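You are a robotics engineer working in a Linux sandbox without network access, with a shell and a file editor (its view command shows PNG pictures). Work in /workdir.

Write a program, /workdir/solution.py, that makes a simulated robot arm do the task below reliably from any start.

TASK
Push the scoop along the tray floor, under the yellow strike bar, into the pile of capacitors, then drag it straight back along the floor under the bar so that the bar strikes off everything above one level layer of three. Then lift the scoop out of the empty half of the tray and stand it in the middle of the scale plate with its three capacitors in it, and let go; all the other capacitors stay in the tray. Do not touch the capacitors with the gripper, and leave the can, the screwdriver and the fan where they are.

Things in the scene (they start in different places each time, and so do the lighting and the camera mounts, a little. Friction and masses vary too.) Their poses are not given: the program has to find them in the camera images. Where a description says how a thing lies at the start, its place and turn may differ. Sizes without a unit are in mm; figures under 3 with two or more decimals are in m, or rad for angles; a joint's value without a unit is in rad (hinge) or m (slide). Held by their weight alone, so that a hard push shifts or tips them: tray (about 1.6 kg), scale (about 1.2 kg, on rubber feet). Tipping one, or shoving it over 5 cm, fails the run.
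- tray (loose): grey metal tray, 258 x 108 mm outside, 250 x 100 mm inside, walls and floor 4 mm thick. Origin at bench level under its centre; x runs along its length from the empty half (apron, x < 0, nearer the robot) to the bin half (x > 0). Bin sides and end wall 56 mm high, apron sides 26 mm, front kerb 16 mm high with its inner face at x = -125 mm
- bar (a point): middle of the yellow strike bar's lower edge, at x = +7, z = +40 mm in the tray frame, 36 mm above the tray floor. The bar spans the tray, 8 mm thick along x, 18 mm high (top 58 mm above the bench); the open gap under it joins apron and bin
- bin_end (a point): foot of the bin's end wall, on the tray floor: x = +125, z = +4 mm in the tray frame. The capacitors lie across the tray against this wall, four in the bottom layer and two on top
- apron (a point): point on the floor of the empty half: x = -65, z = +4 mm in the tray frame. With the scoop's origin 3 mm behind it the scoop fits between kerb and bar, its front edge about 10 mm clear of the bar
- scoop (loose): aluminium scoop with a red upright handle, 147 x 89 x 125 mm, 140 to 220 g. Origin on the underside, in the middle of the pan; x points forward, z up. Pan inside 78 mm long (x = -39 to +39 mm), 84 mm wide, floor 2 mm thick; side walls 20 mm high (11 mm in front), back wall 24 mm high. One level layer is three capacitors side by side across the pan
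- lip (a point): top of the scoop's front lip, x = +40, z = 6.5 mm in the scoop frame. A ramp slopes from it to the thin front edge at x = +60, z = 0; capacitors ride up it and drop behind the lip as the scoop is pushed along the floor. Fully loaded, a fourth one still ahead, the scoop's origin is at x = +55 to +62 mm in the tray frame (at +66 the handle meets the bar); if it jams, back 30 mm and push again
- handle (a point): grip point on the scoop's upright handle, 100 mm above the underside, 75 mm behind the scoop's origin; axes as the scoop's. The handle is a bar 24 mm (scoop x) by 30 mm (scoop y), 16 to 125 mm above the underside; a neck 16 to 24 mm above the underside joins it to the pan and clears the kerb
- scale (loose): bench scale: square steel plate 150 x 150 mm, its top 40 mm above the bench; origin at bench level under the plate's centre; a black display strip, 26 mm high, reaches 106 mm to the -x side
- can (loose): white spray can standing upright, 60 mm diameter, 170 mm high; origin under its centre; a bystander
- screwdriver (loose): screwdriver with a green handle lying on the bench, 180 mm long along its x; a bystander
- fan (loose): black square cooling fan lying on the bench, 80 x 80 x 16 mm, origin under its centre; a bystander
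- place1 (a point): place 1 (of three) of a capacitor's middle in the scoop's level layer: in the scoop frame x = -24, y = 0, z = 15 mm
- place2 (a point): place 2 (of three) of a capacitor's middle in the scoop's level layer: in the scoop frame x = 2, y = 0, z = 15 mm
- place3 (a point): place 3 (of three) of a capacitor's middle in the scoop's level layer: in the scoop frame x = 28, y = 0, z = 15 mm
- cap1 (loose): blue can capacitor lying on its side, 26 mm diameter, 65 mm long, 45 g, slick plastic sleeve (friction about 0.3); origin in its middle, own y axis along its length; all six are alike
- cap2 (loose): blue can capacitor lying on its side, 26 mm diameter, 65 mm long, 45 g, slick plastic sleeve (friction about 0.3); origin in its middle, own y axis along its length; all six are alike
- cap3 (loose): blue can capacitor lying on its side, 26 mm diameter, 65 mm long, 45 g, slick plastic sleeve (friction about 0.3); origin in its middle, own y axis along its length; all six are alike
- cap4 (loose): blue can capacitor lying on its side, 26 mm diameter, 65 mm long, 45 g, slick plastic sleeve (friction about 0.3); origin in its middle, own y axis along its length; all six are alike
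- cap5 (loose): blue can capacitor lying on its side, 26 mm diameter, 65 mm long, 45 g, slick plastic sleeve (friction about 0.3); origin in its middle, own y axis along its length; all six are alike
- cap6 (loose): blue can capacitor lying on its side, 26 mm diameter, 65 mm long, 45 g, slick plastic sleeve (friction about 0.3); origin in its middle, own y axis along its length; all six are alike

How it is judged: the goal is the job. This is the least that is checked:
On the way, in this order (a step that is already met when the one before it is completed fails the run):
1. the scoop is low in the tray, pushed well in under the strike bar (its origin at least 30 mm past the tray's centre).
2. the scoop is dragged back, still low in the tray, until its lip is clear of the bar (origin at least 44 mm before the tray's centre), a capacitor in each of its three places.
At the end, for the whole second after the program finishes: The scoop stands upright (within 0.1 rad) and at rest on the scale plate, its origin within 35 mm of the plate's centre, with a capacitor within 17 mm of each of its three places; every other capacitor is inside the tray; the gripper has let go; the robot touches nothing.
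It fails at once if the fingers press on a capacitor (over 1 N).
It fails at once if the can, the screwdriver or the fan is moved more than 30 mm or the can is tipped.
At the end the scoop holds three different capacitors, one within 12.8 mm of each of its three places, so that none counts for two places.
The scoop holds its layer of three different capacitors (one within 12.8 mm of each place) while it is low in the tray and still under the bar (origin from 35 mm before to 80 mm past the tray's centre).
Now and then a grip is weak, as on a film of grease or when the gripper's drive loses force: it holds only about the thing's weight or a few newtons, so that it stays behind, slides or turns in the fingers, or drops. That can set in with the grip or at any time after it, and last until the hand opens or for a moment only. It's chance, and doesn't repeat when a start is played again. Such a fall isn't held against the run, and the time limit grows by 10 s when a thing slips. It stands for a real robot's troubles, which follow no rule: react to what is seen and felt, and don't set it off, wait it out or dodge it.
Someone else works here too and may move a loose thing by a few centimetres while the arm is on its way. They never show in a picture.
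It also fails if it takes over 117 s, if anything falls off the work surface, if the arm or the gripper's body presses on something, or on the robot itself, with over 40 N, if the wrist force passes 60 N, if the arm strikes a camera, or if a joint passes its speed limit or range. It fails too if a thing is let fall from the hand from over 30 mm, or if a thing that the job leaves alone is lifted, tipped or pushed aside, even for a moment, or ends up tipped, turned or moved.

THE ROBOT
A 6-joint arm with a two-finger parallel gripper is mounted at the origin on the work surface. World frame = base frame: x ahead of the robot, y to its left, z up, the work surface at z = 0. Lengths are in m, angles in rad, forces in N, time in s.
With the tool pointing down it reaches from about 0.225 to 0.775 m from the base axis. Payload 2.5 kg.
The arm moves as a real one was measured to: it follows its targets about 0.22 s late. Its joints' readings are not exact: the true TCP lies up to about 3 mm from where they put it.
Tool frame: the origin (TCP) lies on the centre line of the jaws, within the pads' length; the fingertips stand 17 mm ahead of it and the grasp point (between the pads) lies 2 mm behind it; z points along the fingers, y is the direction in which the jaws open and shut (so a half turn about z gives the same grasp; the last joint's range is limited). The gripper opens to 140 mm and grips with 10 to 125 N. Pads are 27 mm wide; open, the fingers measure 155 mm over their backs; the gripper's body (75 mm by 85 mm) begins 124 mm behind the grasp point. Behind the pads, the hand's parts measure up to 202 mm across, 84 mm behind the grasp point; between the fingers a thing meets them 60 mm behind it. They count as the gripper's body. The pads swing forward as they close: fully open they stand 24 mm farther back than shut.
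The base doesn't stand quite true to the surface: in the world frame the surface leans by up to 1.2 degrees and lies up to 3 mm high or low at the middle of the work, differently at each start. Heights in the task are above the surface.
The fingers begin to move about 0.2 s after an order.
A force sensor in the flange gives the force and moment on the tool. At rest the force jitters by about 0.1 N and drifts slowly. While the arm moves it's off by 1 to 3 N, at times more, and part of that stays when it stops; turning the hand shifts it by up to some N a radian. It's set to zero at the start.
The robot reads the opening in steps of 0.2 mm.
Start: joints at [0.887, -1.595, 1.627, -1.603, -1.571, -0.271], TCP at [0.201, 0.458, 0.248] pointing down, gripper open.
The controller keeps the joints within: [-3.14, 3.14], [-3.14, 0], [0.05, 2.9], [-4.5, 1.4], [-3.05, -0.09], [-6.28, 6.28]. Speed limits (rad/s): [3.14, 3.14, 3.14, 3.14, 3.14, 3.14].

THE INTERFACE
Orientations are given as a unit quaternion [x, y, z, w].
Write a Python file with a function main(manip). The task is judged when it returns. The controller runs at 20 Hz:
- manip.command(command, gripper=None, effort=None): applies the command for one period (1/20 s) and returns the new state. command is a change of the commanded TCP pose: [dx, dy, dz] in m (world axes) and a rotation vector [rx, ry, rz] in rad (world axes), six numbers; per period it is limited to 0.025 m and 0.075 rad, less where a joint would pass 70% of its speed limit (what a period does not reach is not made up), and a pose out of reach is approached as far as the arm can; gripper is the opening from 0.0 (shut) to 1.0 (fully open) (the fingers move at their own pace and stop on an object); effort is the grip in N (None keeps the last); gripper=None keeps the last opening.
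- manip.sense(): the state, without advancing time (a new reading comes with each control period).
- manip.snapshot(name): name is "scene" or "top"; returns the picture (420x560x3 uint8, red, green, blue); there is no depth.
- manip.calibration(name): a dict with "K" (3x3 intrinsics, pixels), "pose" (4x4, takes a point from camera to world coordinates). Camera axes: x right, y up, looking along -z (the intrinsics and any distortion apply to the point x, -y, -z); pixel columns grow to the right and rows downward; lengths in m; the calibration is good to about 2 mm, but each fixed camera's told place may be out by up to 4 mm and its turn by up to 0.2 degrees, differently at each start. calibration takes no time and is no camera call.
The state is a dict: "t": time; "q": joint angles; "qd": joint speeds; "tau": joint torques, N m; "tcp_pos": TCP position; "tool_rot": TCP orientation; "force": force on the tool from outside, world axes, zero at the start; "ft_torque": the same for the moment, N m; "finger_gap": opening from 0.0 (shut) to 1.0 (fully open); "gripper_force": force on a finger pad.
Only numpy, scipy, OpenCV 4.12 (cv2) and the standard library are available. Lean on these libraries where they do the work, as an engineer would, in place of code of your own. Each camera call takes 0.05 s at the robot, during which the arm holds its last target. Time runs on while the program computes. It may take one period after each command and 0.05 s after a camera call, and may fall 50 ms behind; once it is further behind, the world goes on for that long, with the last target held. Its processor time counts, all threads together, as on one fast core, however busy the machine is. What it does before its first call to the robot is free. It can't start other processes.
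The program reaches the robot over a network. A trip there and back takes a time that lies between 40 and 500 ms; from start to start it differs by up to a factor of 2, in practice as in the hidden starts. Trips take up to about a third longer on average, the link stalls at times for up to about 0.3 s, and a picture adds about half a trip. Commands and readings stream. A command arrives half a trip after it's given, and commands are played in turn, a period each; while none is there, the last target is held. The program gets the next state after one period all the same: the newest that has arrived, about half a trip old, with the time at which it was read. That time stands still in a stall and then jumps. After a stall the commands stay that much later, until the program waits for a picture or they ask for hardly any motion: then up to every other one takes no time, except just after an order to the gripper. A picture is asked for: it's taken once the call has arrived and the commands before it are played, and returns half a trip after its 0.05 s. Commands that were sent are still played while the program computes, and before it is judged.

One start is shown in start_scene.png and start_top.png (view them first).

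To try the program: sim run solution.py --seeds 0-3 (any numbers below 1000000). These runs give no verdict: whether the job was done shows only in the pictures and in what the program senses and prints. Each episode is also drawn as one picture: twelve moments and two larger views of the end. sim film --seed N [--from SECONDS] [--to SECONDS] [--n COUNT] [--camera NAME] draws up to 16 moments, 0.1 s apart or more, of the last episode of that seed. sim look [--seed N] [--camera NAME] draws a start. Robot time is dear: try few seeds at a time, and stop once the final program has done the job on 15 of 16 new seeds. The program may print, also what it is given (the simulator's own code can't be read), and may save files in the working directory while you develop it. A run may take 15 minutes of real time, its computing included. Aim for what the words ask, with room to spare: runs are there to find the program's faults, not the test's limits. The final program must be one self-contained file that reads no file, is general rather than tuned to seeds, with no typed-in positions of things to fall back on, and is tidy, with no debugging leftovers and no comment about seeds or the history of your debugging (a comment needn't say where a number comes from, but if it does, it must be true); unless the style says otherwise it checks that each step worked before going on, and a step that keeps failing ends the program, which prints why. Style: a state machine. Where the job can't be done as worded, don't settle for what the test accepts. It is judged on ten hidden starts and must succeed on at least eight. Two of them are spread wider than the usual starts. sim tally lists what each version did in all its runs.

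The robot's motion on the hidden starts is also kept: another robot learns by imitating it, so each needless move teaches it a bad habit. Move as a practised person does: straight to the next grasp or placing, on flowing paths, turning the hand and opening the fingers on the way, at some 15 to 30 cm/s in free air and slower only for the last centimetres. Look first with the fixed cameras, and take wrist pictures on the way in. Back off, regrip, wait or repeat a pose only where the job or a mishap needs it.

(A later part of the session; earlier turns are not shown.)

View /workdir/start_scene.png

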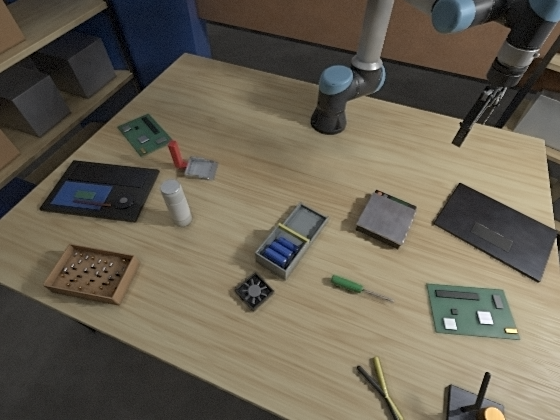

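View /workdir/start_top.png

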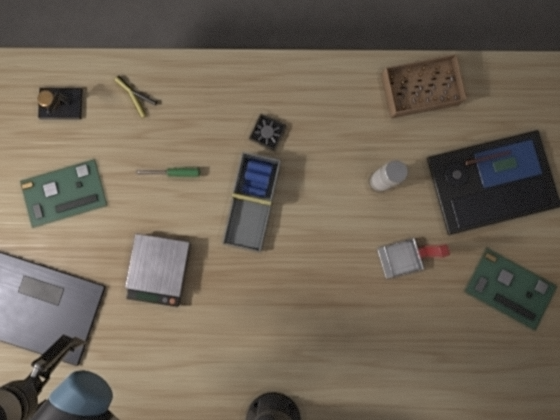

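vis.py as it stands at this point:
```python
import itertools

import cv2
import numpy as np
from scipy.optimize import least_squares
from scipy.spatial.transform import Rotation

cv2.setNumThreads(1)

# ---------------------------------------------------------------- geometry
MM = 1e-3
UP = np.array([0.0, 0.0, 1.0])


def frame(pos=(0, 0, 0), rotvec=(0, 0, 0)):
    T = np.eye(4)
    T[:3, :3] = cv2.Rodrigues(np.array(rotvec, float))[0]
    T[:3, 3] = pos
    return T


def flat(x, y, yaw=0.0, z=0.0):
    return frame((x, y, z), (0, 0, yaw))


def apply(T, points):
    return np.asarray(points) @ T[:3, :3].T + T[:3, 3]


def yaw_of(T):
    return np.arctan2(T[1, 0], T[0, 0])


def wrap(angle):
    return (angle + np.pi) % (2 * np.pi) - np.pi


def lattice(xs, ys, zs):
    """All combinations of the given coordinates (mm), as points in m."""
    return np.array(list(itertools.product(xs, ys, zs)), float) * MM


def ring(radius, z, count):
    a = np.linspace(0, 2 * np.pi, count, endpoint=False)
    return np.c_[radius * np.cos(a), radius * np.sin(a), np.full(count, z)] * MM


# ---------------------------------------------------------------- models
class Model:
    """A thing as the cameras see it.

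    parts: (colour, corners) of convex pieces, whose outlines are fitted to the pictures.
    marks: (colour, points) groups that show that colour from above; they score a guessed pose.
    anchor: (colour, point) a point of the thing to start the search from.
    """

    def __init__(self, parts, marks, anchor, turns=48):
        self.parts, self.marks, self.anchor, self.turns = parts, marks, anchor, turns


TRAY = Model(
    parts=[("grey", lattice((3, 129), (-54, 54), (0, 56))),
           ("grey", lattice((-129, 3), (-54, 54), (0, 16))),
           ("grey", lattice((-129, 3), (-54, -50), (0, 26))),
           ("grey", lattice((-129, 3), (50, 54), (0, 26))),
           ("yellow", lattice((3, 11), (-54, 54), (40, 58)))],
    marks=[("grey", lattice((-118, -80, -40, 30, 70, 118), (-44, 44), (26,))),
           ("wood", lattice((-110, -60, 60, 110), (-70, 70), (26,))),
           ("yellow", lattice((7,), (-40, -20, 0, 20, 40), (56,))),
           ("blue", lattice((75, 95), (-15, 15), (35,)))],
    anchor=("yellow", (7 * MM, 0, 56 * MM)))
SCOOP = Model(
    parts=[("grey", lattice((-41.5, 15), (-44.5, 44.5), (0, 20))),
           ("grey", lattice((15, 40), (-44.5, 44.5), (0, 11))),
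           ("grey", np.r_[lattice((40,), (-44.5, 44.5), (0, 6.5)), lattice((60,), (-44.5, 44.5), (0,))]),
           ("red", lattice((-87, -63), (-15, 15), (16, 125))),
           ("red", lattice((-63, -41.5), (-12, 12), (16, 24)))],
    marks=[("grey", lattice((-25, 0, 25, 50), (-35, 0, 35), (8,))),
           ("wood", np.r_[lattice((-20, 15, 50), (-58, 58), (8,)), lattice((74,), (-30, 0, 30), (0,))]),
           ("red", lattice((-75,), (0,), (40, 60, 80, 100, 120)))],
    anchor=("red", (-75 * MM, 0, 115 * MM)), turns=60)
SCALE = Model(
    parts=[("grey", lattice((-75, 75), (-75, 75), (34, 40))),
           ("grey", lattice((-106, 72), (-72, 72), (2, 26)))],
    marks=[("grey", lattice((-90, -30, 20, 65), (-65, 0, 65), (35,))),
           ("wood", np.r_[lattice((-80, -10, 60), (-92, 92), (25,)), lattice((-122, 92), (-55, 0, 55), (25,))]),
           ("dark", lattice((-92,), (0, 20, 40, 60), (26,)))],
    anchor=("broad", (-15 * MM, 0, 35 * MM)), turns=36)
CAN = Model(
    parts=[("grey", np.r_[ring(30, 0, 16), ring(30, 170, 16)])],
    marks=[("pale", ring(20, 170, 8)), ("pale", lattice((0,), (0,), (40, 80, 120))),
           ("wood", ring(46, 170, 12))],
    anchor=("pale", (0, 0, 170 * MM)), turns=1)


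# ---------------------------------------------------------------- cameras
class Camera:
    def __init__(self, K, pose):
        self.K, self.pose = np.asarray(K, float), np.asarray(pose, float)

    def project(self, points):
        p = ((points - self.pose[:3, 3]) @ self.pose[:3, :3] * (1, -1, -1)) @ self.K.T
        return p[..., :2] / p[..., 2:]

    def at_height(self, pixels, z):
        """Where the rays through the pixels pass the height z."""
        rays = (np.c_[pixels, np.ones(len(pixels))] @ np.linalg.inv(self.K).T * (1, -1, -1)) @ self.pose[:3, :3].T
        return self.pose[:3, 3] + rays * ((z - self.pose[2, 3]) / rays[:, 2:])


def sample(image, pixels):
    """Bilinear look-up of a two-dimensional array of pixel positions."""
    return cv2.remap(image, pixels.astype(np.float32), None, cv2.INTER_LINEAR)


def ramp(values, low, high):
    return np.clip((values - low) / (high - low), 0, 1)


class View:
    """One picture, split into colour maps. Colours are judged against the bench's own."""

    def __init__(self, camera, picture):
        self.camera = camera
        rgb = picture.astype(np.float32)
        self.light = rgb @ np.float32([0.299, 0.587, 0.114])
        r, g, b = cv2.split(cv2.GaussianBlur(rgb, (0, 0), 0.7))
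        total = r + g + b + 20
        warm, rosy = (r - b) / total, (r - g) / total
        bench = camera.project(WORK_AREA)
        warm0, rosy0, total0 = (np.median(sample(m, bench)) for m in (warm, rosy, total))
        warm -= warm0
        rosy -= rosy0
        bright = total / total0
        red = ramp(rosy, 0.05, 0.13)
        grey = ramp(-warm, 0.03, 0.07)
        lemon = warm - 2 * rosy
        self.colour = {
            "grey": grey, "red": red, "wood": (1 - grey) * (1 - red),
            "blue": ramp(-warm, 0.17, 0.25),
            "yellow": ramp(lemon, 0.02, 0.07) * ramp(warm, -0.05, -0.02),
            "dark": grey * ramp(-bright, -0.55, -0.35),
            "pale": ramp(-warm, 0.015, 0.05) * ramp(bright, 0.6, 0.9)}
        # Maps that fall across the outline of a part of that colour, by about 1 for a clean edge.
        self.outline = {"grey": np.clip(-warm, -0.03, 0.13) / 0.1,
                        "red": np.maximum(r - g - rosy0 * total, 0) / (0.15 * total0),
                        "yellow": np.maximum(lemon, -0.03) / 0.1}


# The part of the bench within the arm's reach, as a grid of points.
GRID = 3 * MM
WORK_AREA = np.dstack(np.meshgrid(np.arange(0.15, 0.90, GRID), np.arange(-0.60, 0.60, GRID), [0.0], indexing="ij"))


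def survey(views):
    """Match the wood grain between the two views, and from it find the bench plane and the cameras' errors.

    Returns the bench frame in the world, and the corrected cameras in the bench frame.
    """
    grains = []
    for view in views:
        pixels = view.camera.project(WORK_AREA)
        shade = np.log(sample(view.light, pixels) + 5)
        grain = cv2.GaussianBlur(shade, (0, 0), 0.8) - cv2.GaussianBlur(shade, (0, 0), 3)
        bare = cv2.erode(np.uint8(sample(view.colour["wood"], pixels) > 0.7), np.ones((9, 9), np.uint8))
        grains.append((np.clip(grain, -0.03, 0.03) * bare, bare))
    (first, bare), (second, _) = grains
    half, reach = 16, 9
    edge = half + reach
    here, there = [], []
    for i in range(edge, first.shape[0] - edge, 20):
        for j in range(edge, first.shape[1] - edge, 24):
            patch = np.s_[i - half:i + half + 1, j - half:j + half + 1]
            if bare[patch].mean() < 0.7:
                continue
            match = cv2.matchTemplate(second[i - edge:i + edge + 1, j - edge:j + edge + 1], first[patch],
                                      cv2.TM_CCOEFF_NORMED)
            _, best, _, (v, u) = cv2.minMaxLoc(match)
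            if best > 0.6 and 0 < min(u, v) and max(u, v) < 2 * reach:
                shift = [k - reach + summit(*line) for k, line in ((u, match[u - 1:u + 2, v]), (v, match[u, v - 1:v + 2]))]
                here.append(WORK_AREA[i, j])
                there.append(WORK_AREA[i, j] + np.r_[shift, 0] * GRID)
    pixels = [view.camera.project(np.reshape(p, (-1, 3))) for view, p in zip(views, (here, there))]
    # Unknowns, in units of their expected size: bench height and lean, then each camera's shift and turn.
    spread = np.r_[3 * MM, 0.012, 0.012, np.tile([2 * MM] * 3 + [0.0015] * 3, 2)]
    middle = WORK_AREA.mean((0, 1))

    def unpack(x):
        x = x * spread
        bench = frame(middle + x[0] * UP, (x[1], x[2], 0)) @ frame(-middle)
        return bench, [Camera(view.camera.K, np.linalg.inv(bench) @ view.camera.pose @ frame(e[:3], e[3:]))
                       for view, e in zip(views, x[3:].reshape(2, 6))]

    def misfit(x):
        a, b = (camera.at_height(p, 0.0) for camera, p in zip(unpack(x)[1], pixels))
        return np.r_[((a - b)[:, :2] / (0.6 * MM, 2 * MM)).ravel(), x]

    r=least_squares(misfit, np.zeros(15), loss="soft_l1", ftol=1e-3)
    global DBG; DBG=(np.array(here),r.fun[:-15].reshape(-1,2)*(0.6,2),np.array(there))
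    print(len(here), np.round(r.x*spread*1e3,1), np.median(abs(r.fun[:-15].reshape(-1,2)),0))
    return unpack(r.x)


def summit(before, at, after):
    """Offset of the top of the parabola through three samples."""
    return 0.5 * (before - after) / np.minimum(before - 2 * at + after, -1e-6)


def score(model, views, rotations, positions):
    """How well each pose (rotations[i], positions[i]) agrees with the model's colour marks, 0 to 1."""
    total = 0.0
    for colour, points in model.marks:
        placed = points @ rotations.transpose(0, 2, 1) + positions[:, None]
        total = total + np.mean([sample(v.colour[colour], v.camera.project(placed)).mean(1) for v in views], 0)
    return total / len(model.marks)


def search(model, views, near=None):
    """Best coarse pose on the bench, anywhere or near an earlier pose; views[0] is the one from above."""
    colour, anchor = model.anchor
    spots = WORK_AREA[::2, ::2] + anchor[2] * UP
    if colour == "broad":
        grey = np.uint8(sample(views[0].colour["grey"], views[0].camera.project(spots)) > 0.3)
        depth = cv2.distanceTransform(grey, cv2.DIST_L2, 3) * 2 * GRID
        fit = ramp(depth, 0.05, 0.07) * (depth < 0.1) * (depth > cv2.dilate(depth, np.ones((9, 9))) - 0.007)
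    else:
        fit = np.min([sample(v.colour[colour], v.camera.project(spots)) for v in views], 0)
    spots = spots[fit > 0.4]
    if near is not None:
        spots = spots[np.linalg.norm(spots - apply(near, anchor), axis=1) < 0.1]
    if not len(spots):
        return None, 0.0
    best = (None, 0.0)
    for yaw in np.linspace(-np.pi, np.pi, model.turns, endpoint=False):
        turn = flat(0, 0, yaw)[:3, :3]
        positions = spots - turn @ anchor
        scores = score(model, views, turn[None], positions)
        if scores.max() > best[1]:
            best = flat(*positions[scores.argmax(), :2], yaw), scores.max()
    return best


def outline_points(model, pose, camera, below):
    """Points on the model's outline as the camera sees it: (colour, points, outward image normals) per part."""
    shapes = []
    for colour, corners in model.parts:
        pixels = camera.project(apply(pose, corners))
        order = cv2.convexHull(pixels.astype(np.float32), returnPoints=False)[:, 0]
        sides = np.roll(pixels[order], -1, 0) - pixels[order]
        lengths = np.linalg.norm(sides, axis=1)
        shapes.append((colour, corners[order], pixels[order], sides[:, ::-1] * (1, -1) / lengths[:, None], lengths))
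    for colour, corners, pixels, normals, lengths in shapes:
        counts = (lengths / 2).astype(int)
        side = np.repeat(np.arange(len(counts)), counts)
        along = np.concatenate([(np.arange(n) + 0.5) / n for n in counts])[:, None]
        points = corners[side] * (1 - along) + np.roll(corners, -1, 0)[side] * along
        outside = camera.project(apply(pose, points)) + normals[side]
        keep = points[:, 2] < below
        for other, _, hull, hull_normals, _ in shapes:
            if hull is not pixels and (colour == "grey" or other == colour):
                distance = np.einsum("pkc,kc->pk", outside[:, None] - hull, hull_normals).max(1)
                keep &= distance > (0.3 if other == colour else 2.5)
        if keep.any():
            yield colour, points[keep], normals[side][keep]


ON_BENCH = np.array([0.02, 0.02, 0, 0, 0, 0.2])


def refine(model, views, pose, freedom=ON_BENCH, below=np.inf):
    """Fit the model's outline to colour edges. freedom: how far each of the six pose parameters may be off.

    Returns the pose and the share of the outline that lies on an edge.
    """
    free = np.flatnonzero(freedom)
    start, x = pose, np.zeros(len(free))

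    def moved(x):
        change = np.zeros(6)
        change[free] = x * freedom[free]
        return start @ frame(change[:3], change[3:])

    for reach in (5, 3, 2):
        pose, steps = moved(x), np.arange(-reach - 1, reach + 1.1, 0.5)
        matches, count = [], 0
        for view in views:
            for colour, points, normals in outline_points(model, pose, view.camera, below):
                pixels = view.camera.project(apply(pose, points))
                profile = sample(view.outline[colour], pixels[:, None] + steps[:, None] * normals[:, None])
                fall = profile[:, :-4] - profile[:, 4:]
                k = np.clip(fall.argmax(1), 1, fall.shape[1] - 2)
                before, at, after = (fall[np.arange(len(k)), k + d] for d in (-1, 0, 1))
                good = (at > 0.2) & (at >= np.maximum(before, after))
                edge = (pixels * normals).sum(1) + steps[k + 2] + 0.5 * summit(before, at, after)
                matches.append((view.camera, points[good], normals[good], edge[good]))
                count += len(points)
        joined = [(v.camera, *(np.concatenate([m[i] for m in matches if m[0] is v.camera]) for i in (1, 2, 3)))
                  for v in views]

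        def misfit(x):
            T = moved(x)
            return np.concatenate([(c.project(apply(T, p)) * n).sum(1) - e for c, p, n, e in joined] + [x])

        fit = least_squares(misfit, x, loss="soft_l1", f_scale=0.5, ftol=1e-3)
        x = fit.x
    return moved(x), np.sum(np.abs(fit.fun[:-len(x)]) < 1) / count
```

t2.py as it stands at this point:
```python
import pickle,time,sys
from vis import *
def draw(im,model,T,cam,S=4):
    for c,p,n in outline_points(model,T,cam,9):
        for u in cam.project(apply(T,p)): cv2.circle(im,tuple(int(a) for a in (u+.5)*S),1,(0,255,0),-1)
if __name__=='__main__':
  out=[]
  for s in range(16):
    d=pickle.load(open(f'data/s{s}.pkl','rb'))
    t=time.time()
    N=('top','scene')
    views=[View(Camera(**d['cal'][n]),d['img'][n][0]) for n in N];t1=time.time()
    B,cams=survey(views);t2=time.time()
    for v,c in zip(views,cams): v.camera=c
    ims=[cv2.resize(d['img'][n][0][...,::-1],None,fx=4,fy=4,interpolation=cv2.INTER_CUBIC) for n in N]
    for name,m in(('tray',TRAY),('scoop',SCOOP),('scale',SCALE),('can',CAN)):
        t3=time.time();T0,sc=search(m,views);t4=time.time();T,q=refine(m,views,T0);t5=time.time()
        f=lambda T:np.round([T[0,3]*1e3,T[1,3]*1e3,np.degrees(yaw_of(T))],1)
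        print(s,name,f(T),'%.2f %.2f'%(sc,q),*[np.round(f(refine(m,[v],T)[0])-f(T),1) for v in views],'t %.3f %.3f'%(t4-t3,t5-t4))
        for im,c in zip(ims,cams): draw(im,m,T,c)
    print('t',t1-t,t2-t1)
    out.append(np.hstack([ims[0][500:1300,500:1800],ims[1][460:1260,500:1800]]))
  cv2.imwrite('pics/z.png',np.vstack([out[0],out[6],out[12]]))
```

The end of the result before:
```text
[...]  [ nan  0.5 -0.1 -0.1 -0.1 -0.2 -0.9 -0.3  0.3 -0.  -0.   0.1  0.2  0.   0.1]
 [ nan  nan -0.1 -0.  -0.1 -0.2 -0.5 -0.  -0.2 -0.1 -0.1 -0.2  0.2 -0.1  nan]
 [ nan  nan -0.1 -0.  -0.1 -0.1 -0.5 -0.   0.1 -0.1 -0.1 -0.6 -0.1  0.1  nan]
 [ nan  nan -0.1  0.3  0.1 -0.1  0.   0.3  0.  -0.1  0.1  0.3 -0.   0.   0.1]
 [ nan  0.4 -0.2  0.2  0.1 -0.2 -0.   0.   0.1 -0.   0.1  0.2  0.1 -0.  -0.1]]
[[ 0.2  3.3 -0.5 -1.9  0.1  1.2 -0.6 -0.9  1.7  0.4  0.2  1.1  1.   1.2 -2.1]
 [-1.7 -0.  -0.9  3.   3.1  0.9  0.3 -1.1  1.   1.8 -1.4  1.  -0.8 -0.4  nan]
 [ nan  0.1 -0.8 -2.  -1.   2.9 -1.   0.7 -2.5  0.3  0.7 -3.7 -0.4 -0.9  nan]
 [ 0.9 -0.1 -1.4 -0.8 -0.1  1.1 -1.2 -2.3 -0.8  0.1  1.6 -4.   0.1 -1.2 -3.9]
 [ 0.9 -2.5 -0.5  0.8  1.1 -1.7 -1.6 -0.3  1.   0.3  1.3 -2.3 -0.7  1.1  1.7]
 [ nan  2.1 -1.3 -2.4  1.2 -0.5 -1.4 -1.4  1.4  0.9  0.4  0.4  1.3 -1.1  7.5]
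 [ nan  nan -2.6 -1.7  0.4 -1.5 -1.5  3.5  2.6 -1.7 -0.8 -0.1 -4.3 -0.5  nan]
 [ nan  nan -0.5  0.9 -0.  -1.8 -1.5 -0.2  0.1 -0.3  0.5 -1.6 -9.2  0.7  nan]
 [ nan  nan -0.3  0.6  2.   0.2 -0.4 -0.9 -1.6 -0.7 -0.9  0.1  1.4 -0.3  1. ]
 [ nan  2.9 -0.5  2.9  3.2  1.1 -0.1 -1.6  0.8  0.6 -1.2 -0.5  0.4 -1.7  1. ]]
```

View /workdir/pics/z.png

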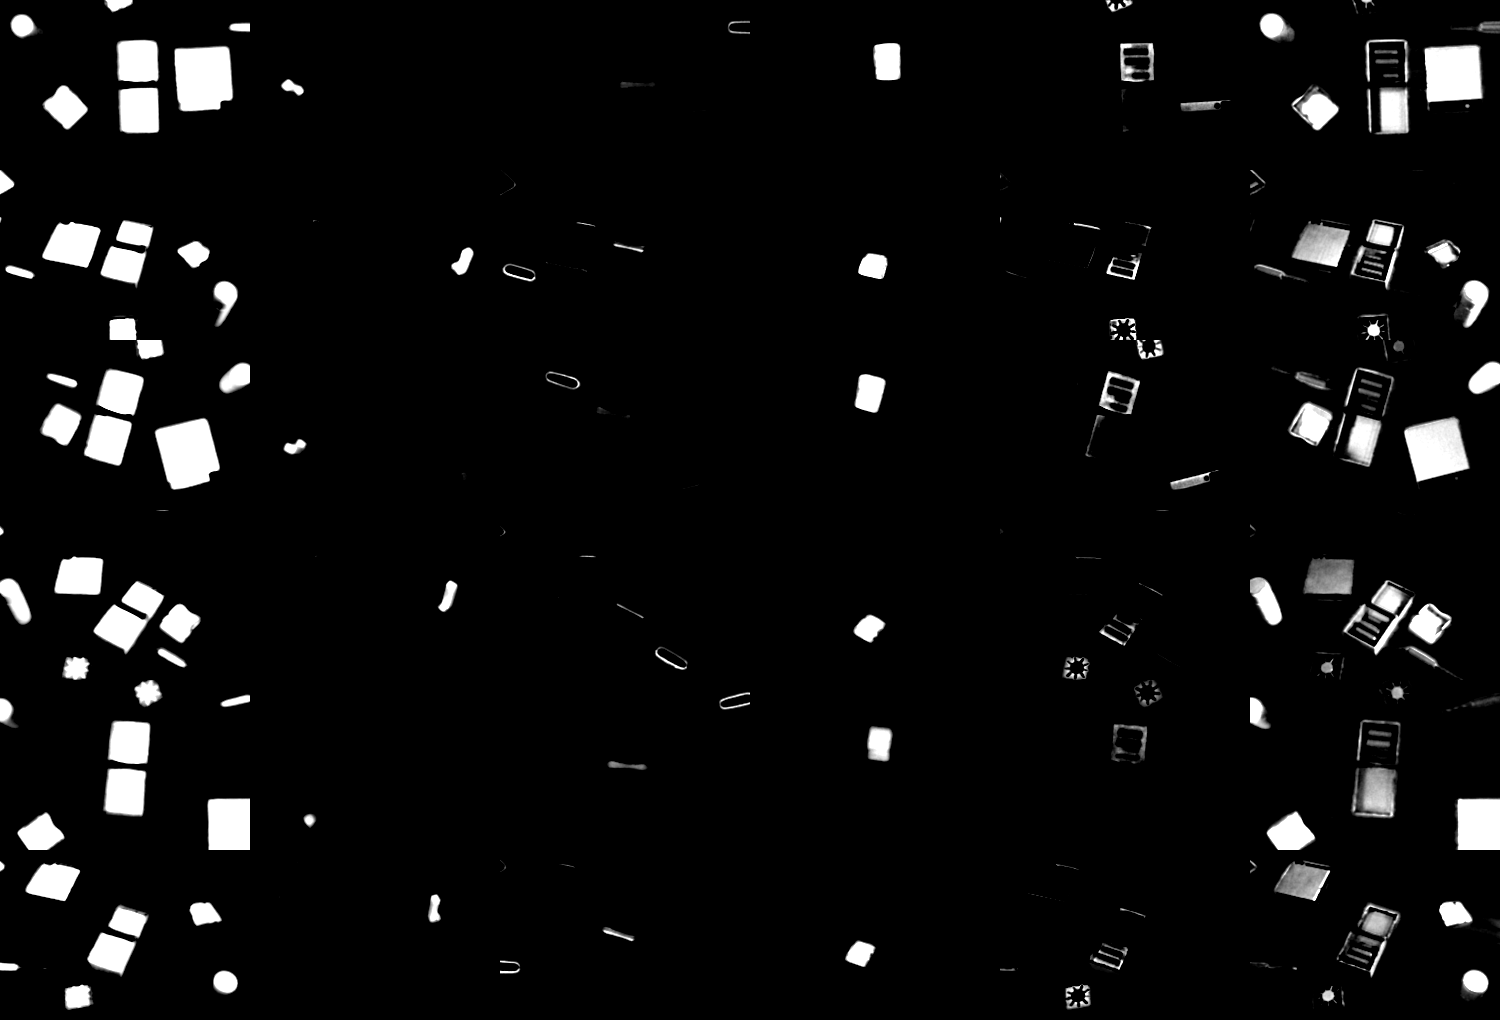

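```bash
cd /workdir; python3 - <<'E'
import pickle,cv2,numpy as np
np.set_printoptions(linewidth=250,suppress=True,precision=0)
d=pickle.load(open('data/s3.pkl','rb'))
for n,r,c in(('top',230,slice(258,315)),('top',slice(160,275),289),('scene',slice(170,260),277),('scene',235,slice(240,300))):
    im=d['img'][n][0].astype(float);Y=im@[.299,.587,.114]
    print(n);print(Y[r,c]);print((im[...,0]-im[...,2])[r,c]);print((im[...,0]-im[...,1])[r,c])
E
```

```text
top
[124. 124. 125. 124. 120. 121. 115. 116. 123. 116. 111. 107.  81.  53.  54.  61.  55.  57.  62.  62.  61.  66.  81.  94.  98. 100.  98. 100.  99.  97. 101. 100.  99.  97.  96.  98.  98.  99.  99.  99.  99.  97.  96.  94.  94.  94.  97. 104. 103.
  80.  62.  66.  68.  70.  71.  71.  74.]
[44. 43. 43. 42. 42. 41. 40. 39. 36. 31. 25. 18. 11.  6.  3.  2.  1.  0.  1.  1.  1.  1.  1.  1.  0.  0.  0.  0.  0.  0.  0.  0.  0.  0.  0.  0.  0.  0.  0. -1.  0.  0. -1.  0.  0.  1.  1.  3.  6. 10. 14. 19. 22. 24. 25. 26. 27.]
[20. 20. 19. 19. 20. 18. 18. 18. 16. 14. 12.  9.  5.  4.  2.  1.  1.  0.  1.  1.  1.  1.  1.  1.  1.  1.  1.  1.  0.  1.  0.  0.  0.  0.  1.  1.  1.  1.  0.  0.  1.  1.  0.  1.  1.  1.  1.  2.  3.  6.  7.  9. 11. 11. 12. 12. 13.]
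top
[112. 111. 114. 118. 116. 113. 106. 103. 105. 107. 105.  85.  55.  40.  35.  44.  48.  40.  48.  53.  62.  72.  67.  59.  49.  42.  40.  47.  56.  61.  67.  72.  66.  62.  54.  50.  54.  59.  53.  43.  42.  39.  45.  57.  64.  68.  67.  59.  49.
  47.  35.  35.  68. 113. 131. 119.  91.  77.  79.  79.  83.  88.  92.  97.  97.  98.  98.  99.  99. 101. 100.  97. 100. 100. 100.  98.  97.  99. 100.  99.  97. 101. 100. 101. 102. 100. 103. 100.  98. 101.  99.  98.  99.  97.  99.  96.  98.  94.
  97.  96.  89.  89.  88.  89.  96. 104. 110. 105. 109. 114. 113. 110. 111. 112. 110.]
[ 42.  42.  41.  41.  40.  39.  38.  36.  32.  25.  16.   3.  -9. -21. -31. -37. -43. -46. -49. -50. -52. -53. -52. -51. -49. -48. -48. -48. -50. -52. -53. -54. -53. -51. -48. -46. -43. -42. -41. -41. -41. -44. -46. -50. -51. -51. -49. -46. -39.
 -27. -12.   7.  25.  37.  42.  38.  30.  18.  10.   4.   1.   0.   1.   0.   0.   0.   0.   0.   0.   1.   0.   0.   0.   0.   0.   0.   0.   0.   0.   0.   0.   0.   0.   0.   0.   0.   0.   0.   0.   0.   1.   0.   1.   0.   0.   0.   0.   0.
   1.   1.   3.   7.  14.  20.  27.  32.  37.  39.  40.  41.  42.  42.  43.  42.  43.]
[ 20.  20.  19.  20.  19.  18.  18.  17.  15.  13.   9.   4.   0.  -4.  -7.  -9. -11. -12. -13. -13. -14. -14. -13. -13. -12. -12. -13. -12. -12. -13. -13. -13. -13. -13. -12. -11. -10. -10. -10. -10. -10. -11. -12. -13. -13. -13. -12. -12. -10.
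  -6.  -2.   4.   9.  12.  14.  13.  10.   6.   4.   2.   1.   0.   1.   0.   1.   1.   0.   0.   1.   1.   0.   1.   1.   0.   0.   0.   1.   0.   1.   1.   1.   1.   1.   0.   0.   0.   0.   0.   0.   1.   1.   0.   1.   1.   1.   1.   1.   1.
   1.   1.   2.   4.   7.  10.  13.  15.  18.  19.  19.  20.  20.  20.  21.  20.  21.]
scene
[122. 127. 132. 133. 121. 118. 117. 122. 123. 116. 109.  72.  53.  78.  97. 101.  98.  98. 101. 107. 106. 109. 111. 112. 110. 110. 112. 111. 110. 109. 109. 108. 103. 108. 131. 156. 123.  59.  56.  68.  88.  81.  79.  67.  66.  62.  69.  78.  84.
  67.  62.  42.  70.  73.  82.  87.  68.  59.  41.  37.  64.  79. 102.  70.  55.  55.  44.  28.  45. 115.  86.  66.  65.  68.  71.  65.  61.  57.  51.  79. 113. 121. 119. 122. 116. 126. 127. 127. 131. 128.]
[ 46.  46.  46.  46.  46.  47.  46.  42.  37.  30.  20.  11.   3.  -2.  -4.  -5.  -6.  -6.  -6.  -6.  -6.  -6.  -6.  -7.  -6.  -6.  -6.  -6.  -6.  -5.  -3.   1.   9.  22.  34.  43.  44.  37.  27.  16.   6.  -1.  -6. -12. -22. -36. -49. -59. -65.
 -68. -68. -68. -69. -71. -72. -72. -72. -70. -70. -69. -69. -69. -70. -68. -65. -59. -49. -37. -23.  -9.   1.   9.  13.  16.  17.  17.  18.  20.  23.  28.  32.  36.  38.  40.  41.  43.  43.  44.  43.  45.]
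[ 18.  18.  18.  18.  18.  19.  19.  17.  15.  12.   8.   4.   0.  -2.  -3.  -4.  -4.  -4.  -4.  -5.  -4.  -4.  -4.  -5.  -4.  -4.  -4.  -4.  -4.  -4.  -3.  -2.   0.   4.   7.  10.  11.   9.   7.   4.   0.  -2.  -3.  -4.  -7. -11. -14. -16. -18.
 -18. -18. -19. -19. -20. -19. -20. -20. -19. -20. -19. -19. -19. -20. -19. -18. -17. -15. -12.  -7.  -3.   0.   3.   4.   6.   6.   6.   7.   7.   8.  11.  12.  14.  14.  15.  16.  16.  16.  17.  16.  17.]
scene
[ 90.  95.  96.  99.  95.  91.  93.  90.  88.  88.  86.  72.  68.  71.  72.  81. 100. 107. 116. 106.  96.  62.  61.  38.  41.  23.  21.  14.  16.  17.  31.  35.  38.  43.  44.  48.  48.  55.  58.  66.  78.  90.  49.  11.  13.  28.  79. 132. 152.
 139. 119. 132. 142. 139. 136. 138. 142. 141. 143. 145.]
[ 27.  27.  28.  27.  27.  27.  27.  26.  25.  23.  20.  16.  13.  10.   9.   8.   6.   5.   2.  -1.  -6. -10. -15. -19. -23. -27. -30. -33. -36. -40. -43. -46. -49. -51. -54. -56. -58. -59. -57. -53. -46. -35. -24. -14.  -7.  -2.   1.   5.  11.
  18.  25.  31.  36.  39.  40.  41.  42.  42.  42.  42.]
[ 10.   9.   9.   9.   9.   9.   9.   9.   8.   8.   7.   5.   5.   3.   3.   2.   1.   1.   0.  -1.  -3.  -3.  -5.  -6.  -7.  -8.  -9.  -9. -10. -12. -13. -13. -14. -15. -16. -16. -17. -17. -16. -15. -13. -10.  -8.  -5.  -3.  -2.  -1.   1.   3.
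   5.   8.  11.  12.  13.  13.  14.  14.  14.  15.  14.]
```

```bash
cd /workdir; python3 - <<'E'
s=open('vis.py').read()
a=s.index('# ---------------------------------------------------------------- models');b=s.index('# ---------------------------------------------------------------- cameras')
s=s[:a]+'''# ---------------------------------------------------------------- models
class Model:
    """A thing as the cameras see it.

    boxes: its solid pieces, as x, y and z ranges in mm.
    marks: (colour, points) groups that show that colour from above; they score a guessed pose.
    anchor: (colour, point) a point of the thing to start the search from.
    """

    def __init__(self, boxes, marks, anchor, turns):
        self.boxes = np.array(boxes, np.float32) * np.float32(MM)
        self.corners = np.concatenate([lattice(*box) for box in boxes])
        self.marks, self.anchor, self.turns = marks, anchor, turns


TRAY = Model(
    boxes=[((-125, 3), (-50, 50), (0, 4)), ((3, 125), (-50, 50), (0, 4)),
           ((-129, -125), (-54, 54), (0, 16)), ((125, 129), (-54, 54), (0, 56)),
           ((-129, 3), (-54, -50), (0, 26)), ((-129, 3), (50, 54), (0, 26)),
           ((3, 125), (-54, -50), (0, 56)), ((3, 125), (50, 54), (0, 56)),
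           ((3, 11), (-54, 54), (40, 58))],
    marks=[("grey", lattice((-118, -80, -40, 30, 70, 118), (-44, 44), (26,))),
           ("wood", np.r_[lattice((-110, -60, 60, 110), (-68, 68), (26,)), lattice((-143, 148), (-30, 30), (20,))]),
           ("wood", lattice((7,), (-40, -20, 0, 20, 40), (56,))),
           ("blue", lattice((75, 95), (-15, 15), (35,)))],
    anchor=("blue", (85 * MM, 0, 35 * MM)), turns=72)
SCOOP = Model(
    boxes=[((-39, 40), (-42, 42), (0, 2)), ((-41.5, -39), (-44.5, 44.5), (0, 24)),
           ((-39, 15), (-44.5, -42), (0, 20)), ((-39, 15), (42, 44.5), (0, 20)),
           ((15, 40), (-44.5, -42), (0, 11)), ((15, 40), (42, 44.5), (0, 11)),
           ((39, 50), (-44.5, 44.5), (0, 5.5)), ((50, 60), (-44.5, 44.5), (0, 1)),
           ((-87, -63), (-15, 15), (16, 125)), ((-63, -41.5), (-12, 12), (16, 24))],
    marks=[("grey", lattice((-25, 0, 25, 50), (-35, 0, 35), (8,))),
           ("wood", np.r_[lattice((-20, 15, 50), (-56, 56), (8,)), lattice((72,), (-30, 0, 30), (0,))]),
           ("red", lattice((-75,), (0,), (40, 60, 80, 100, 120)))],
    anchor=("red", (-75 * MM, 0, 115 * MM)), turns=60)
SCALE = Model(
    boxes=[((-75, 75), (-75, 75), (34, 40)), ((-72, 72), (-72, 72), (2, 34)), ((-106, -72), (-72, 72), (2, 26))],
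    marks=[("pale", lattice((-60, 0, 62), (-62, 0, 62), (40,))),
           ("wood", np.r_[lattice((-80, -10, 60), (-90, 90), (25,)), lattice((-120, 92), (-55, 0, 55), (25,))]),
           ("dark", lattice((-92,), (0, 20, 40, 60), (26,)))],
    anchor=("broad", (-15 * MM, 0, 35 * MM)), turns=48)
CAN = Model(
    boxes=[((-30, 30), (-30, 30), (0, 170))],
    marks=[("pale", ring(20, 170, 8)), ("pale", lattice((0,), (0,), (40, 80, 120))),
           ("wood", ring(46, 170, 12))],
    anchor=("pale", (0, 0, 170 * MM)), turns=1)


'''+s[b:]
a=s.index('    def at_height');b=s.index('def sample')
s=s[:a]+'''    def rays(self, pixels):
        return ((pixels - self.K[:2, 2]) / np.diag(self.K)[:2] * (1, -1)) @ self.pose[:3, :2].T - self.pose[:3, 2]

    def on_bench(self, pixels):
        rays = self.rays(pixels)
        return self.pose[:3, 3] - rays * (self.pose[2, 3] / rays[:, 2:])


'''+s[b:]
s=s.replace("camera.at_height(p, 0.0)","camera.on_bench(p)")
a=s.index('        self.light = rgb');b=s.index('# The part of the bench within')
s=s[:a]+'''        self.light = rgb @ np.float32([0.299, 0.587, 0.114])
        self.tint = rgb[..., :1] - rgb[..., 1:]
        level = 3 * blur(self.light, TINT_BLUR) + 20
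        rosy, warm = self.tint[..., 0] / level, self.tint[..., 1] / level
        bench = camera.project(WORK_AREA[::4, ::4])
        warm0, rosy0, light0 = (np.median(sample(m, bench)) for m in (warm, rosy, self.light))
        cool, bright = 1 - warm / warm0, self.light / light0
        red, grey = ramp(rosy - rosy0, 0.04, 0.14), ramp(cool, 0.25, 0.75)
        self.colour = {
            "grey": grey, "red": red, "wood": (1 - grey) * (1 - red),
            "blue": ramp(-warm, 0.06, 0.13),
            "dark": ramp(cool, 0.1, 0.4) * ramp(-bright, -0.6, -0.4),
            "pale": ramp(cool, 0.15, 0.5) * ramp(bright, 0.45, 0.65)}


'''+s[b:]
s=s.replace('''def ramp(''','''def blur(image, sigma):
    return cv2.GaussianBlur(image, (0, 0), sigma).reshape(image.shape)


def ramp(''').replace("class View:","TINT_BLUR = 2.0   # pixels: the cameras resolve colour less sharply than brightness\n\n\nclass View:")
s=s[:s.index('def outline_points')]+'''def cast(model, origin, rays):
    """Trace rays given in the model's frame. Returns the face each one meets (0: none) and the point met."""
    inverse = (1 / rays.T).astype(np.float32)
    depth, face = np.full(len(rays), 9, np.float32), np.zeros(len(rays), int)
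    for k, box in enumerate(model.boxes - np.float32(origin)[:, None]):
        a, b = box[:, :1] * inverse, box[:, 1:] * inverse
        entries = np.minimum(a, b)
        entry = entries.max(0)
        hit = np.flatnonzero(entry < np.minimum(np.maximum(a, b).min(0), depth))
        depth[hit] = entry[hit]
        face[hit] = 1 + 3 * k + entries[:, hit].argmax(0)
    return face, origin + rays * depth[:, None]


# Where in a pixel the rays are cast.
SUBPIXELS = np.array([(-3, -1), (1, -3), (3, 1), (-1, 3)]) / 8


def compare(model, pose, view, screens, softness):
    """Draw the model, each face in the shade that fits the picture best, and compare it with the picture.

    Returns the normal equations for a change of pose in the model's frame.
    """
    camera = Camera(view.camera.K, np.linalg.inv(pose) @ view.camera.pose)
    corners = camera.project(model.corners)
    size = np.array(view.light.shape[::-1])
    low, high = np.clip(corners.min(0) - 7, 0, size).astype(int), np.clip(corners.max(0) + 9, 0, size).astype(int)
    window, shape = np.s_[low[1]:high[1], low[0]:high[0]], tuple((high - low)[::-1])
    pixels = np.mgrid[window][::-1].reshape(2, -1).T
    face, points = cast(model, camera.pose[:3, 3], camera.rays((pixels[:, None] + SUBPIXELS).reshape(-1, 2)))
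    shown, face = np.unique(face, return_inverse=True)
    cell = np.arange(len(face)) // len(SUBPIXELS)
    cover = np.bincount(cell * len(shown) + face, minlength=len(pixels) * len(shown))
    cover = np.float32(cover.reshape(*shape, -1) / len(SUBPIXELS))
    solid = blur(1 - cover[..., 0], 1.5)
    surface = np.float32((points * (face > 0)[:, None]).reshape(*shape, -1, 3).mean(2))
    surface = blur(surface, 1.5) / (solid[..., None] + 1e-6)

    used = np.uint8((solid > 0.03) & (view.colour["blue"][window] < 0.3))
    for screen in screens:
        cv2.fillConvexPoly(used, cv2.convexHull(np.int32(np.round(view.camera.project(screen) - low))), 0)
    used = used > 0
    surface = surface[used].astype(float)
    here = camera.project(surface)
    moves = [np.broadcast_to(axis, surface.shape) for axis in np.eye(3)] + [np.cross(axis, surface) for axis in np.eye(3)]
    flow = np.stack([camera.project(surface + 1e-4 * move) - here for move in moves], -1) / 1e-4

    matrix, vector = np.zeros((6, 6)), np.zeros(6)
    for seen, sharpness, noise in ((blur(view.light[window][..., None], softness), np.hypot(0.6, softness), 5.0),
                                   (view.tint[window], TINT_BLUR, 3.0)):
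        share = blur(cover, sharpness)
        clear = np.float32(share[..., :1] > 0.93)
        behind = share[..., :1] * blur(seen * clear, 2.5) / (blur(clear, 2.5) + 1e-6)
        faces, target = share[used][:, 1:], (seen - behind)[used]
        weight = np.ones((len(faces), 1), np.float32)
        for _ in range(2):
            weighted = (faces * weight).T
            shades = np.linalg.solve(weighted @ faces + 0.02 * np.eye(faces.shape[1]),
                                     weighted @ target + 0.02 * target.mean(0))
            misfit = (target - faces @ shades) / noise
            weight = 1 / (1 + (misfit ** 2).mean(1, keepdims=True) / 4)
        drawn = behind + share[..., 1:] @ shades
        slope = np.stack(np.gradient(drawn, axis=(1, 0)), -1)[used]
        jacobian = -(slope @ flow) / noise
        weighted = (jacobian * weight[..., None]).reshape(-1, 6).T
        matrix += weighted @ jacobian.reshape(-1, 6)
        vector += weighted @ misfit.ravel()
    global DBG2; DBG2=(window,cover,used)
    return matrix, vector


ON_BENCH = np.array([0.02, 0.02, 0, 0, 0, 0.2])


def refine(model, views, pose, freedom=ON_BENCH, screens=()):
    """Fit the model to the pictures, coarse to fine.

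    freedom: how far each of the six pose parameters may be off. screens: corners of things that may hide it.
    """
    free = np.flatnonzero(freedom)
    prior, total = 10 / freedom[free] ** 2, np.zeros(6)
    for softness in (2.0, 2.0, 1.5, 1.0, 0.6, 0.4, 0.4, 0.4):
        matrices, vectors = zip(*(compare(model, pose, view, screens, softness) for view in views))
        step = np.zeros(6)
        step[free] = 1.5*np.linalg.solve(sum(matrices)[np.ix_(free, free)] + np.diag(prior),
                                     sum(vectors)[free] - prior * total[free])
        total += step
        if VERB: print(np.round(step*1e3,1))
        pose = pose @ frame(step[:3], step[3:])
    return pose
VERB=0
'''
s=s.replace("    print(len(here)","    0 and print(len(here)")
open('vis.py','w').write(s)
E
cat > t2.py <<'E'
import pickle,time,sys,vis
from vis import *
np.set_printoptions(suppress=True,linewidth=200)
def draw(im,model,T,cam,S=4):
    c=Camera(cam.K,np.linalg.inv(T)@cam.pose);u=c.project(model.corners);lo=np.int32(u.min(0)*S-4);hi=np.int32(u.max(0)*S+8)
    w=np.s_[lo[1]:hi[1],lo[0]:hi[0]];px=(np.mgrid[w][::-1].reshape(2,-1).T+.5)/S-.5
    f=cast(model,c.pose[:3,3],c.rays(px))[0].reshape((hi-lo)[::-1])
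    e=(f!=np.roll(f,1,0))|(f!=np.roll(f,1,1));im[w][e]=im[w][e]*.5+np.array([0,127,0])
if __name__=='__main__':
  out=[]
  for s in range(16):
    d=pickle.load(open(f'data/s{s}.pkl','rb'))
    t=time.time()
    N=('top','scene')
    views=[View(Camera(**d['cal'][n]),d['img'][n][0]) for n in N];t1=time.time()
    B,cams=survey(views);t2=time.time()
    for v,c in zip(views,cams): v.camera=c
    ims=[cv2.resize(d['img'][n][0][...,::-1],None,fx=6,fy=6,interpolation=cv2.INTER_CUBIC) for n in N]
    for name,m in(('tray',TRAY),('scoop',SCOOP),('scale',SCALE),('can',CAN)):
        t3=time.time();T0,sc=search(m,views);t4=time.time()
        f=lambda T:np.round([T[0,3]*1e3,T[1,3]*1e3,np.degrees(yaw_of(T))],1)
        if name=='can': print(s,name,f(T0),sc);T=T0
        else:
          vis.VERB=s==0;T=refine(m,views,T0);t5=time.time();vis.VERB=0
          print(s,name,f(T),'%.2f'%(sc),np.round(f(T0)-f(T),1),*[np.round(f(refine(m,[v],T))-f(T),1) for v in views],'t %.3f %.3f'%(t4-t3,t5-t4))
        for im,c in zip(ims,cams): draw(im,m,T,c,6)
    out.append(np.hstack([ims[0][950:1750,1400:2500],ims[1][700:1500,1000:2000]]))
  cv2.imwrite('pics/z.png',np.vstack([out[0],out[5]]))
E
OMP_NUM_THREADS=1 python3 t2.py
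```

```text
[-0.1 -0.1  0.   0.   0.  -6.5]
[-0.1 -0.1  0.   0.   0.  -4.4]
[-0.1 -0.   0.   0.   0.  -3.7]
[-0.1  0.1  0.   0.   0.  -3.9]
[-0.2  0.1  0.   0.   0.  -3.9]
[-0.2  0.1  0.   0.   0.  -3.3]
[-0.1  0.1  0.   0.   0.  -1.6]
[-0.1  0.1  0.   0.   0.  -1.1]
0 tray [552.9 -97.5 -16.6] 0.97 [ 1.  -0.5  1.6] [-0.4 -0.2  0. ] [ 0.2  0.7 -0.3] t 0.048 0.468
[  0.8  -0.2   0.    0.    0.  -36.8]
[  0.8  -0.    0.    0.    0.  -29.2]
[  0.7   0.2   0.    0.    0.  -22.8]
[  0.6   0.3   0.    0.    0.  -14.7]
[ 0.3  0.3  0.   0.   0.  -6.6]
[ 0.2  0.3  0.   0.   0.  -3.2]
[0.1 0.4 0.  0.  0.  0.9]
[0.1 0.4 0.  0.  0.  3.2]
0 scoop [ 431.3 -350.9  -18.3] 0.99 [-3.9 -0.7  6.3] [ 0.   1.2 -0.3] [2.3 1.3 1.4] t 0.012 0.250
[  2.    1.    0.    0.    0.  -60.6]
[  1.3   1.1   0.    0.    0.  -38.6]
[  0.5   0.7   0.    0.    0.  -10.7]
[ 0.1  0.2  0.   0.   0.  -2.2]
[ 0.   0.1  0.   0.   0.  -0.2]
[-0.   0.1  0.   0.   0.  -0.2]
[-0.   0.   0.   0.   0.  -0.3]
[-0.   0.   0.   0.   0.  -0.1]
0 scale [589.  219.2  -6.5] 0.87 [-4.  -3.2  6.5] [-0.4  1.2  0.2] [ 1.5 -1.3  0. ] t 0.014 0.172
0 can [ 702.  330. -180.] 0.91851836
1 tray [502.8  91.   15.3] 1.00 [ 3.1  1.  -0.3] [-0.7 -0.1  0. ] [-0.7 -0.2  0.2] t 0.053 0.373
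1 scoop [559.9 389.2 -16.7] 1.00 [ 0.6  0.3 -7.3] [-0.6 -0.2 -0.3] [1.4 0.  0.6] t 0.010 0.307
1 scale [ 455.7 -374.9   14.6] 0.99 [-3.2 -5.2  0.4] [-0.1  0.   0. ] [0.4 0.3 0.2] t 0.013 0.156
1 can [ 744. -294. -180.] 0.9006696
2 tray [493.    3.5 -13.9] 0.97 [ 0.9  0.5 -1.1] [-0.6 -0.7  0.1] [0.7 0.2 0.1] t 0.051 0.432
2 scoop [ 494.7 -324.1  -82.8] 0.97 [-0.9 -2.5 -1.2] [-0.4  0.2  0. ] [ 1.   1.1 -0.3] t 0.010 0.202
2 scale [358.1 335.4  -3.3] 0.95 [-1.1 -5.4  3.3] [0.2 1.2 0.2] [-0.4 -1.2  0.3] t 0.015 0.156
2 can [ 696.  300. -180.] 0.91982454
3 tray [531.9 -12.2   2.9] 0.97 [ 1.1  0.2 -2.9] [-0.1  0.6  0.3] [ 0.  -0.1  0. ] t 0.054 0.332
3 scoop [ 476.8  199.8 -134.7] 0.96 [1.  2.5 2.7] [-0.8 -0.7  0.3] [ 0.7 -0.1 -0.3] t 0.011 0.272
3 scale [ 574.  -191.7    4.8] 0.98 [ 4.9 -4.3  2.7] [-0.2  0.3 -0.1] [1.2 0.2 0.1] t 0.013 0.160
3 can [ 678.  294. -180.] 0.9104957
4 tray [583.7  47.7 -14. ] 0.98 [ 0.2 -1.7 -1. ] [-0.3  1.1  0.3] [ 0.2  0.  -0.2] t 0.049 0.466
4 scoop [557.5 203.6 -26.6] 0.99 [-0.5 -1.1 -3.4] [-0.4 -0.1  0.1] [2.1 1.2 0.7] t 0.010 0.317
4 scale [ 497.  -155.3   14.8] 0.96 [-2.5  3.2  0.2] [-0.3 -0.1  0.1] [0.9 0.2 0. ] t 0.013 0.156
4 can [ 684. -276. -180.] 0.9567296
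5 tray [503.9   9.5  -7.3] 0.99 [ 0.4 -0.7 -2.7] [-0.3  0.3  0. ] [0.8 1.2 0.4] t 0.054 0.402
5 scoop [ 474.1 -168.6   11.1] 1.00 [-4.7 -1.8  0.9] [0.5 0.1 0.1] [ 1.2  0.6 -0.1] t 0.013 0.244
5 scale [468.7 307.8  -6.2] 0.99 [-3.8  2.2 -1.3] [-0.5  0.3  0. ] [ 0.7 -0.4  0.2] t 0.014 0.176
5 can [ 726. -306. -180.] 0.9128363
6 tray [552.5  -9.9  -4.1] 0.99 [-1.2 -0.7 -0.9] [-0.2 -0.4  0.1] [0.6 1.4 0.1] t 0.047 0.416
6 scoop [367.1 225.4 126.2] 0.96 [-3.2  3.3 -0.2] [ 0.6 -0.8  0.2] [ 3.8 -3.   0.2] t 0.010 0.240
6 scale [ 397.2 -311.4    1.6] 0.84 [-4.2 -0.6 -1.6] [-0.2  1.2  0. ] [ 1.7 -0.4  0.1] t 0.013 0.152
6 can [ 684.  312. -180.] 0.87479013
7 tray [488.5  32.3  -9.1] 0.97 [ 3.8  0.5 -0.9] [-0.6 -0.4  0. ] [ 0.3 -0.4 -0.1] t 0.048 0.432
7 scoop [ 401.6 -364.5  104.6] 0.99 [-3.2 -6.1 -2.6] [-0.4  3.4 -0.1] [0.8 1.  0.4] t 0.012 0.301
7 scale [535.6 306.8 -10.1] 0.86 [-5.1  1.3 -4.9] [-0.4  1.1  0.3] [ 1.4 -0.8 -0.3] t 0.016 0.212
7 can [ 696. -306. -180.] 0.9318697
8 tray [511.9 -46.9  10. ] 0.97 [4.4 2.1 0. ] [ 0.  -0.3  0.1] [ 0.2 -1.   0.1] t 0.052 0.381
8 scoop [ 387.1 -259.7 -149.7] 0.91 [-2.1  0.2 -0.3] [0.3 0.4 0.2] [ 1.4  1.3 -0.4] t 0.011 0.210
8 scale [539.6 262.6  -4.6] 0.81 [-8.7 -0.6 -2.9] [0.1 1.4 0.2] [ 0.  -1.3  0.1] t 0.014 0.184
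8 can [ 582.  282. -180.] 0.81286955
9 tray [ 475.6 -111.5    9.6] 1.00 [4.7 0.7 0.4] [-0.1  0.1 -0.2] [0.  0.6 0.3] t 0.052 0.399
9 scoop [609.1 197.7  96.5] 0.98 [ 1.1 -3.1 -0.5] [-0.3  0.2 -0.8] [-0.1  0.7  1.2] t 0.011 0.264
9 scale [ 400.7 -372.8  -14.9] 0.97 [-2.2 -3.1 -0.1] [0.  0.4 0.1] [ 1.  -0.7 -0.1] t 0.014 0.188
9 can [ 726.  294. -180.] 0.95633316
10 tray [526.8  53.3 -11.8] 0.96 [ 3.1 -1.3 -3.2] [-0.2  0.1  0.2] [ 0.7  0.7 -0.1] t 0.052 0.486
10 scoop [571.2 352.4 -14.3] 0.90 [-1.9  2.4 -3.7] [-0.2 -0.1 -0.4] [ 0.2 -0.2 -0.1] t 0.011 0.342
10 scale [ 590.6 -248.6  -11.8] 0.95 [-0.1 -7.3 -3.2] [-0.4  1.1  0.1] [ 0.4 -0.8  0. ] t 0.014 0.206
10 can [ 624. -204. -180.] 0.8324062
11 tray [549.8  27.6   5.6] 0.99 [ 1.5  1.  -0.6] [-0.5 -0.3 -0.1] [ 0.2 -0.6  0.4] t 0.060 0.400
11 scoop [539.7 305.8 -61.9] 0.92 [-5.2  3.7 -4.1] [-0.1  0.2 -0.1] [ 3.  -0.3  1.2] t 0.011 0.328
11 scale [ 579.  -344.5   -4.9] 1.00 [-6.1 -5.5 -2.6] [-0.9  0.6 -0.2] [ 1.3 -0.4  0.1] t 0.015 0.177
11 can [ 684.  264. -180.] 0.90353173
12 tray [518.5 -30.3 -10.9] 0.98 [ 3.8 -2.9  0.9] [-0.9  0.4 -0.1] [0.9 2.  0. ] t 0.053 0.468
12 scoop [ 516.  -206.3  123.2] 0.98 [-1.5 -4.7 -3.2] [ 0.7  0.9 -0.8] [ 1.7  1.3 -0.8] t 0.011 0.295
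12 scale [602.7 161.2   9. ] 0.99 [-5.8 -3.2 -1.5] [0.5 0.8 0. ] [-0.3 -0.5  0.1] t 0.017 0.187
12 can [ 648. -318. -180.] 0.9559202
13 tray [593.1  27.4  -7.9] 1.00 [ 1.2 -0.6 -2.1] [-0.7  0.   0.1] [0.4 1.1 0. ] t 0.056 0.447
13 scoop [ 512.5 -237.   -98.1] 0.96 [1.7 0.4 2.1] [-0.5  0.   0.9] [-0.1  0.7 -2.4] t 0.012 0.241
13 scale [519.7 231.8 -15.3] 0.91 [-1.2 -7.7  0.3] [-0.1  0.6 -0.1] [ 0.3 -0.8  0.1] t 0.015 0.216
13 can [ 714. -264. -180.] 0.9633464
14 tray [566.6   2.1  12.9] 0.99 [ 3.7  1.1 -2.9] [-0.9  0.1  0. ] [ 0.  -0.1  0.1] t 0.060 0.438
14 scoop [ 539.   195.4 -173.4] 0.96 [ 4.4  0.8 -0.6] [-0.8 -0.4  0.4] [ 1.4  0.4 -0.3] t 0.012 0.245
14 scale [ 495.8 -266.3   -5.1] 0.96 [-6.9 -5.7 -2.4] [-0.3  0.3  0. ] [ 1.  -0.2  0. ] t 0.017 0.203
14 can [ 702. -264. -180.] 0.9555014
15 tray [503.1 -18.5 -15.6] 0.98 [ 2.8 -1.5  0.6] [-0.8 -0.5  0.3] [ 0.6  0.6 -0.3] t 0.062 0.542
15 scoop [ 546.7 -295.8  165.3] 0.95 [ 0.   1.  -3.3] [-1.7  0.5  0.9] [ 0.8 -0.2 -0.3] t 0.012 0.314
15 scale [378.7 336.2 -11.5] 0.92 [2.2 3.8 4. ] [0.2 0.2 0. ] [-0.5 -0.3  0.2] t 0.016 0.213
15 can [ 660.  258. -180.] 0.97390956
```

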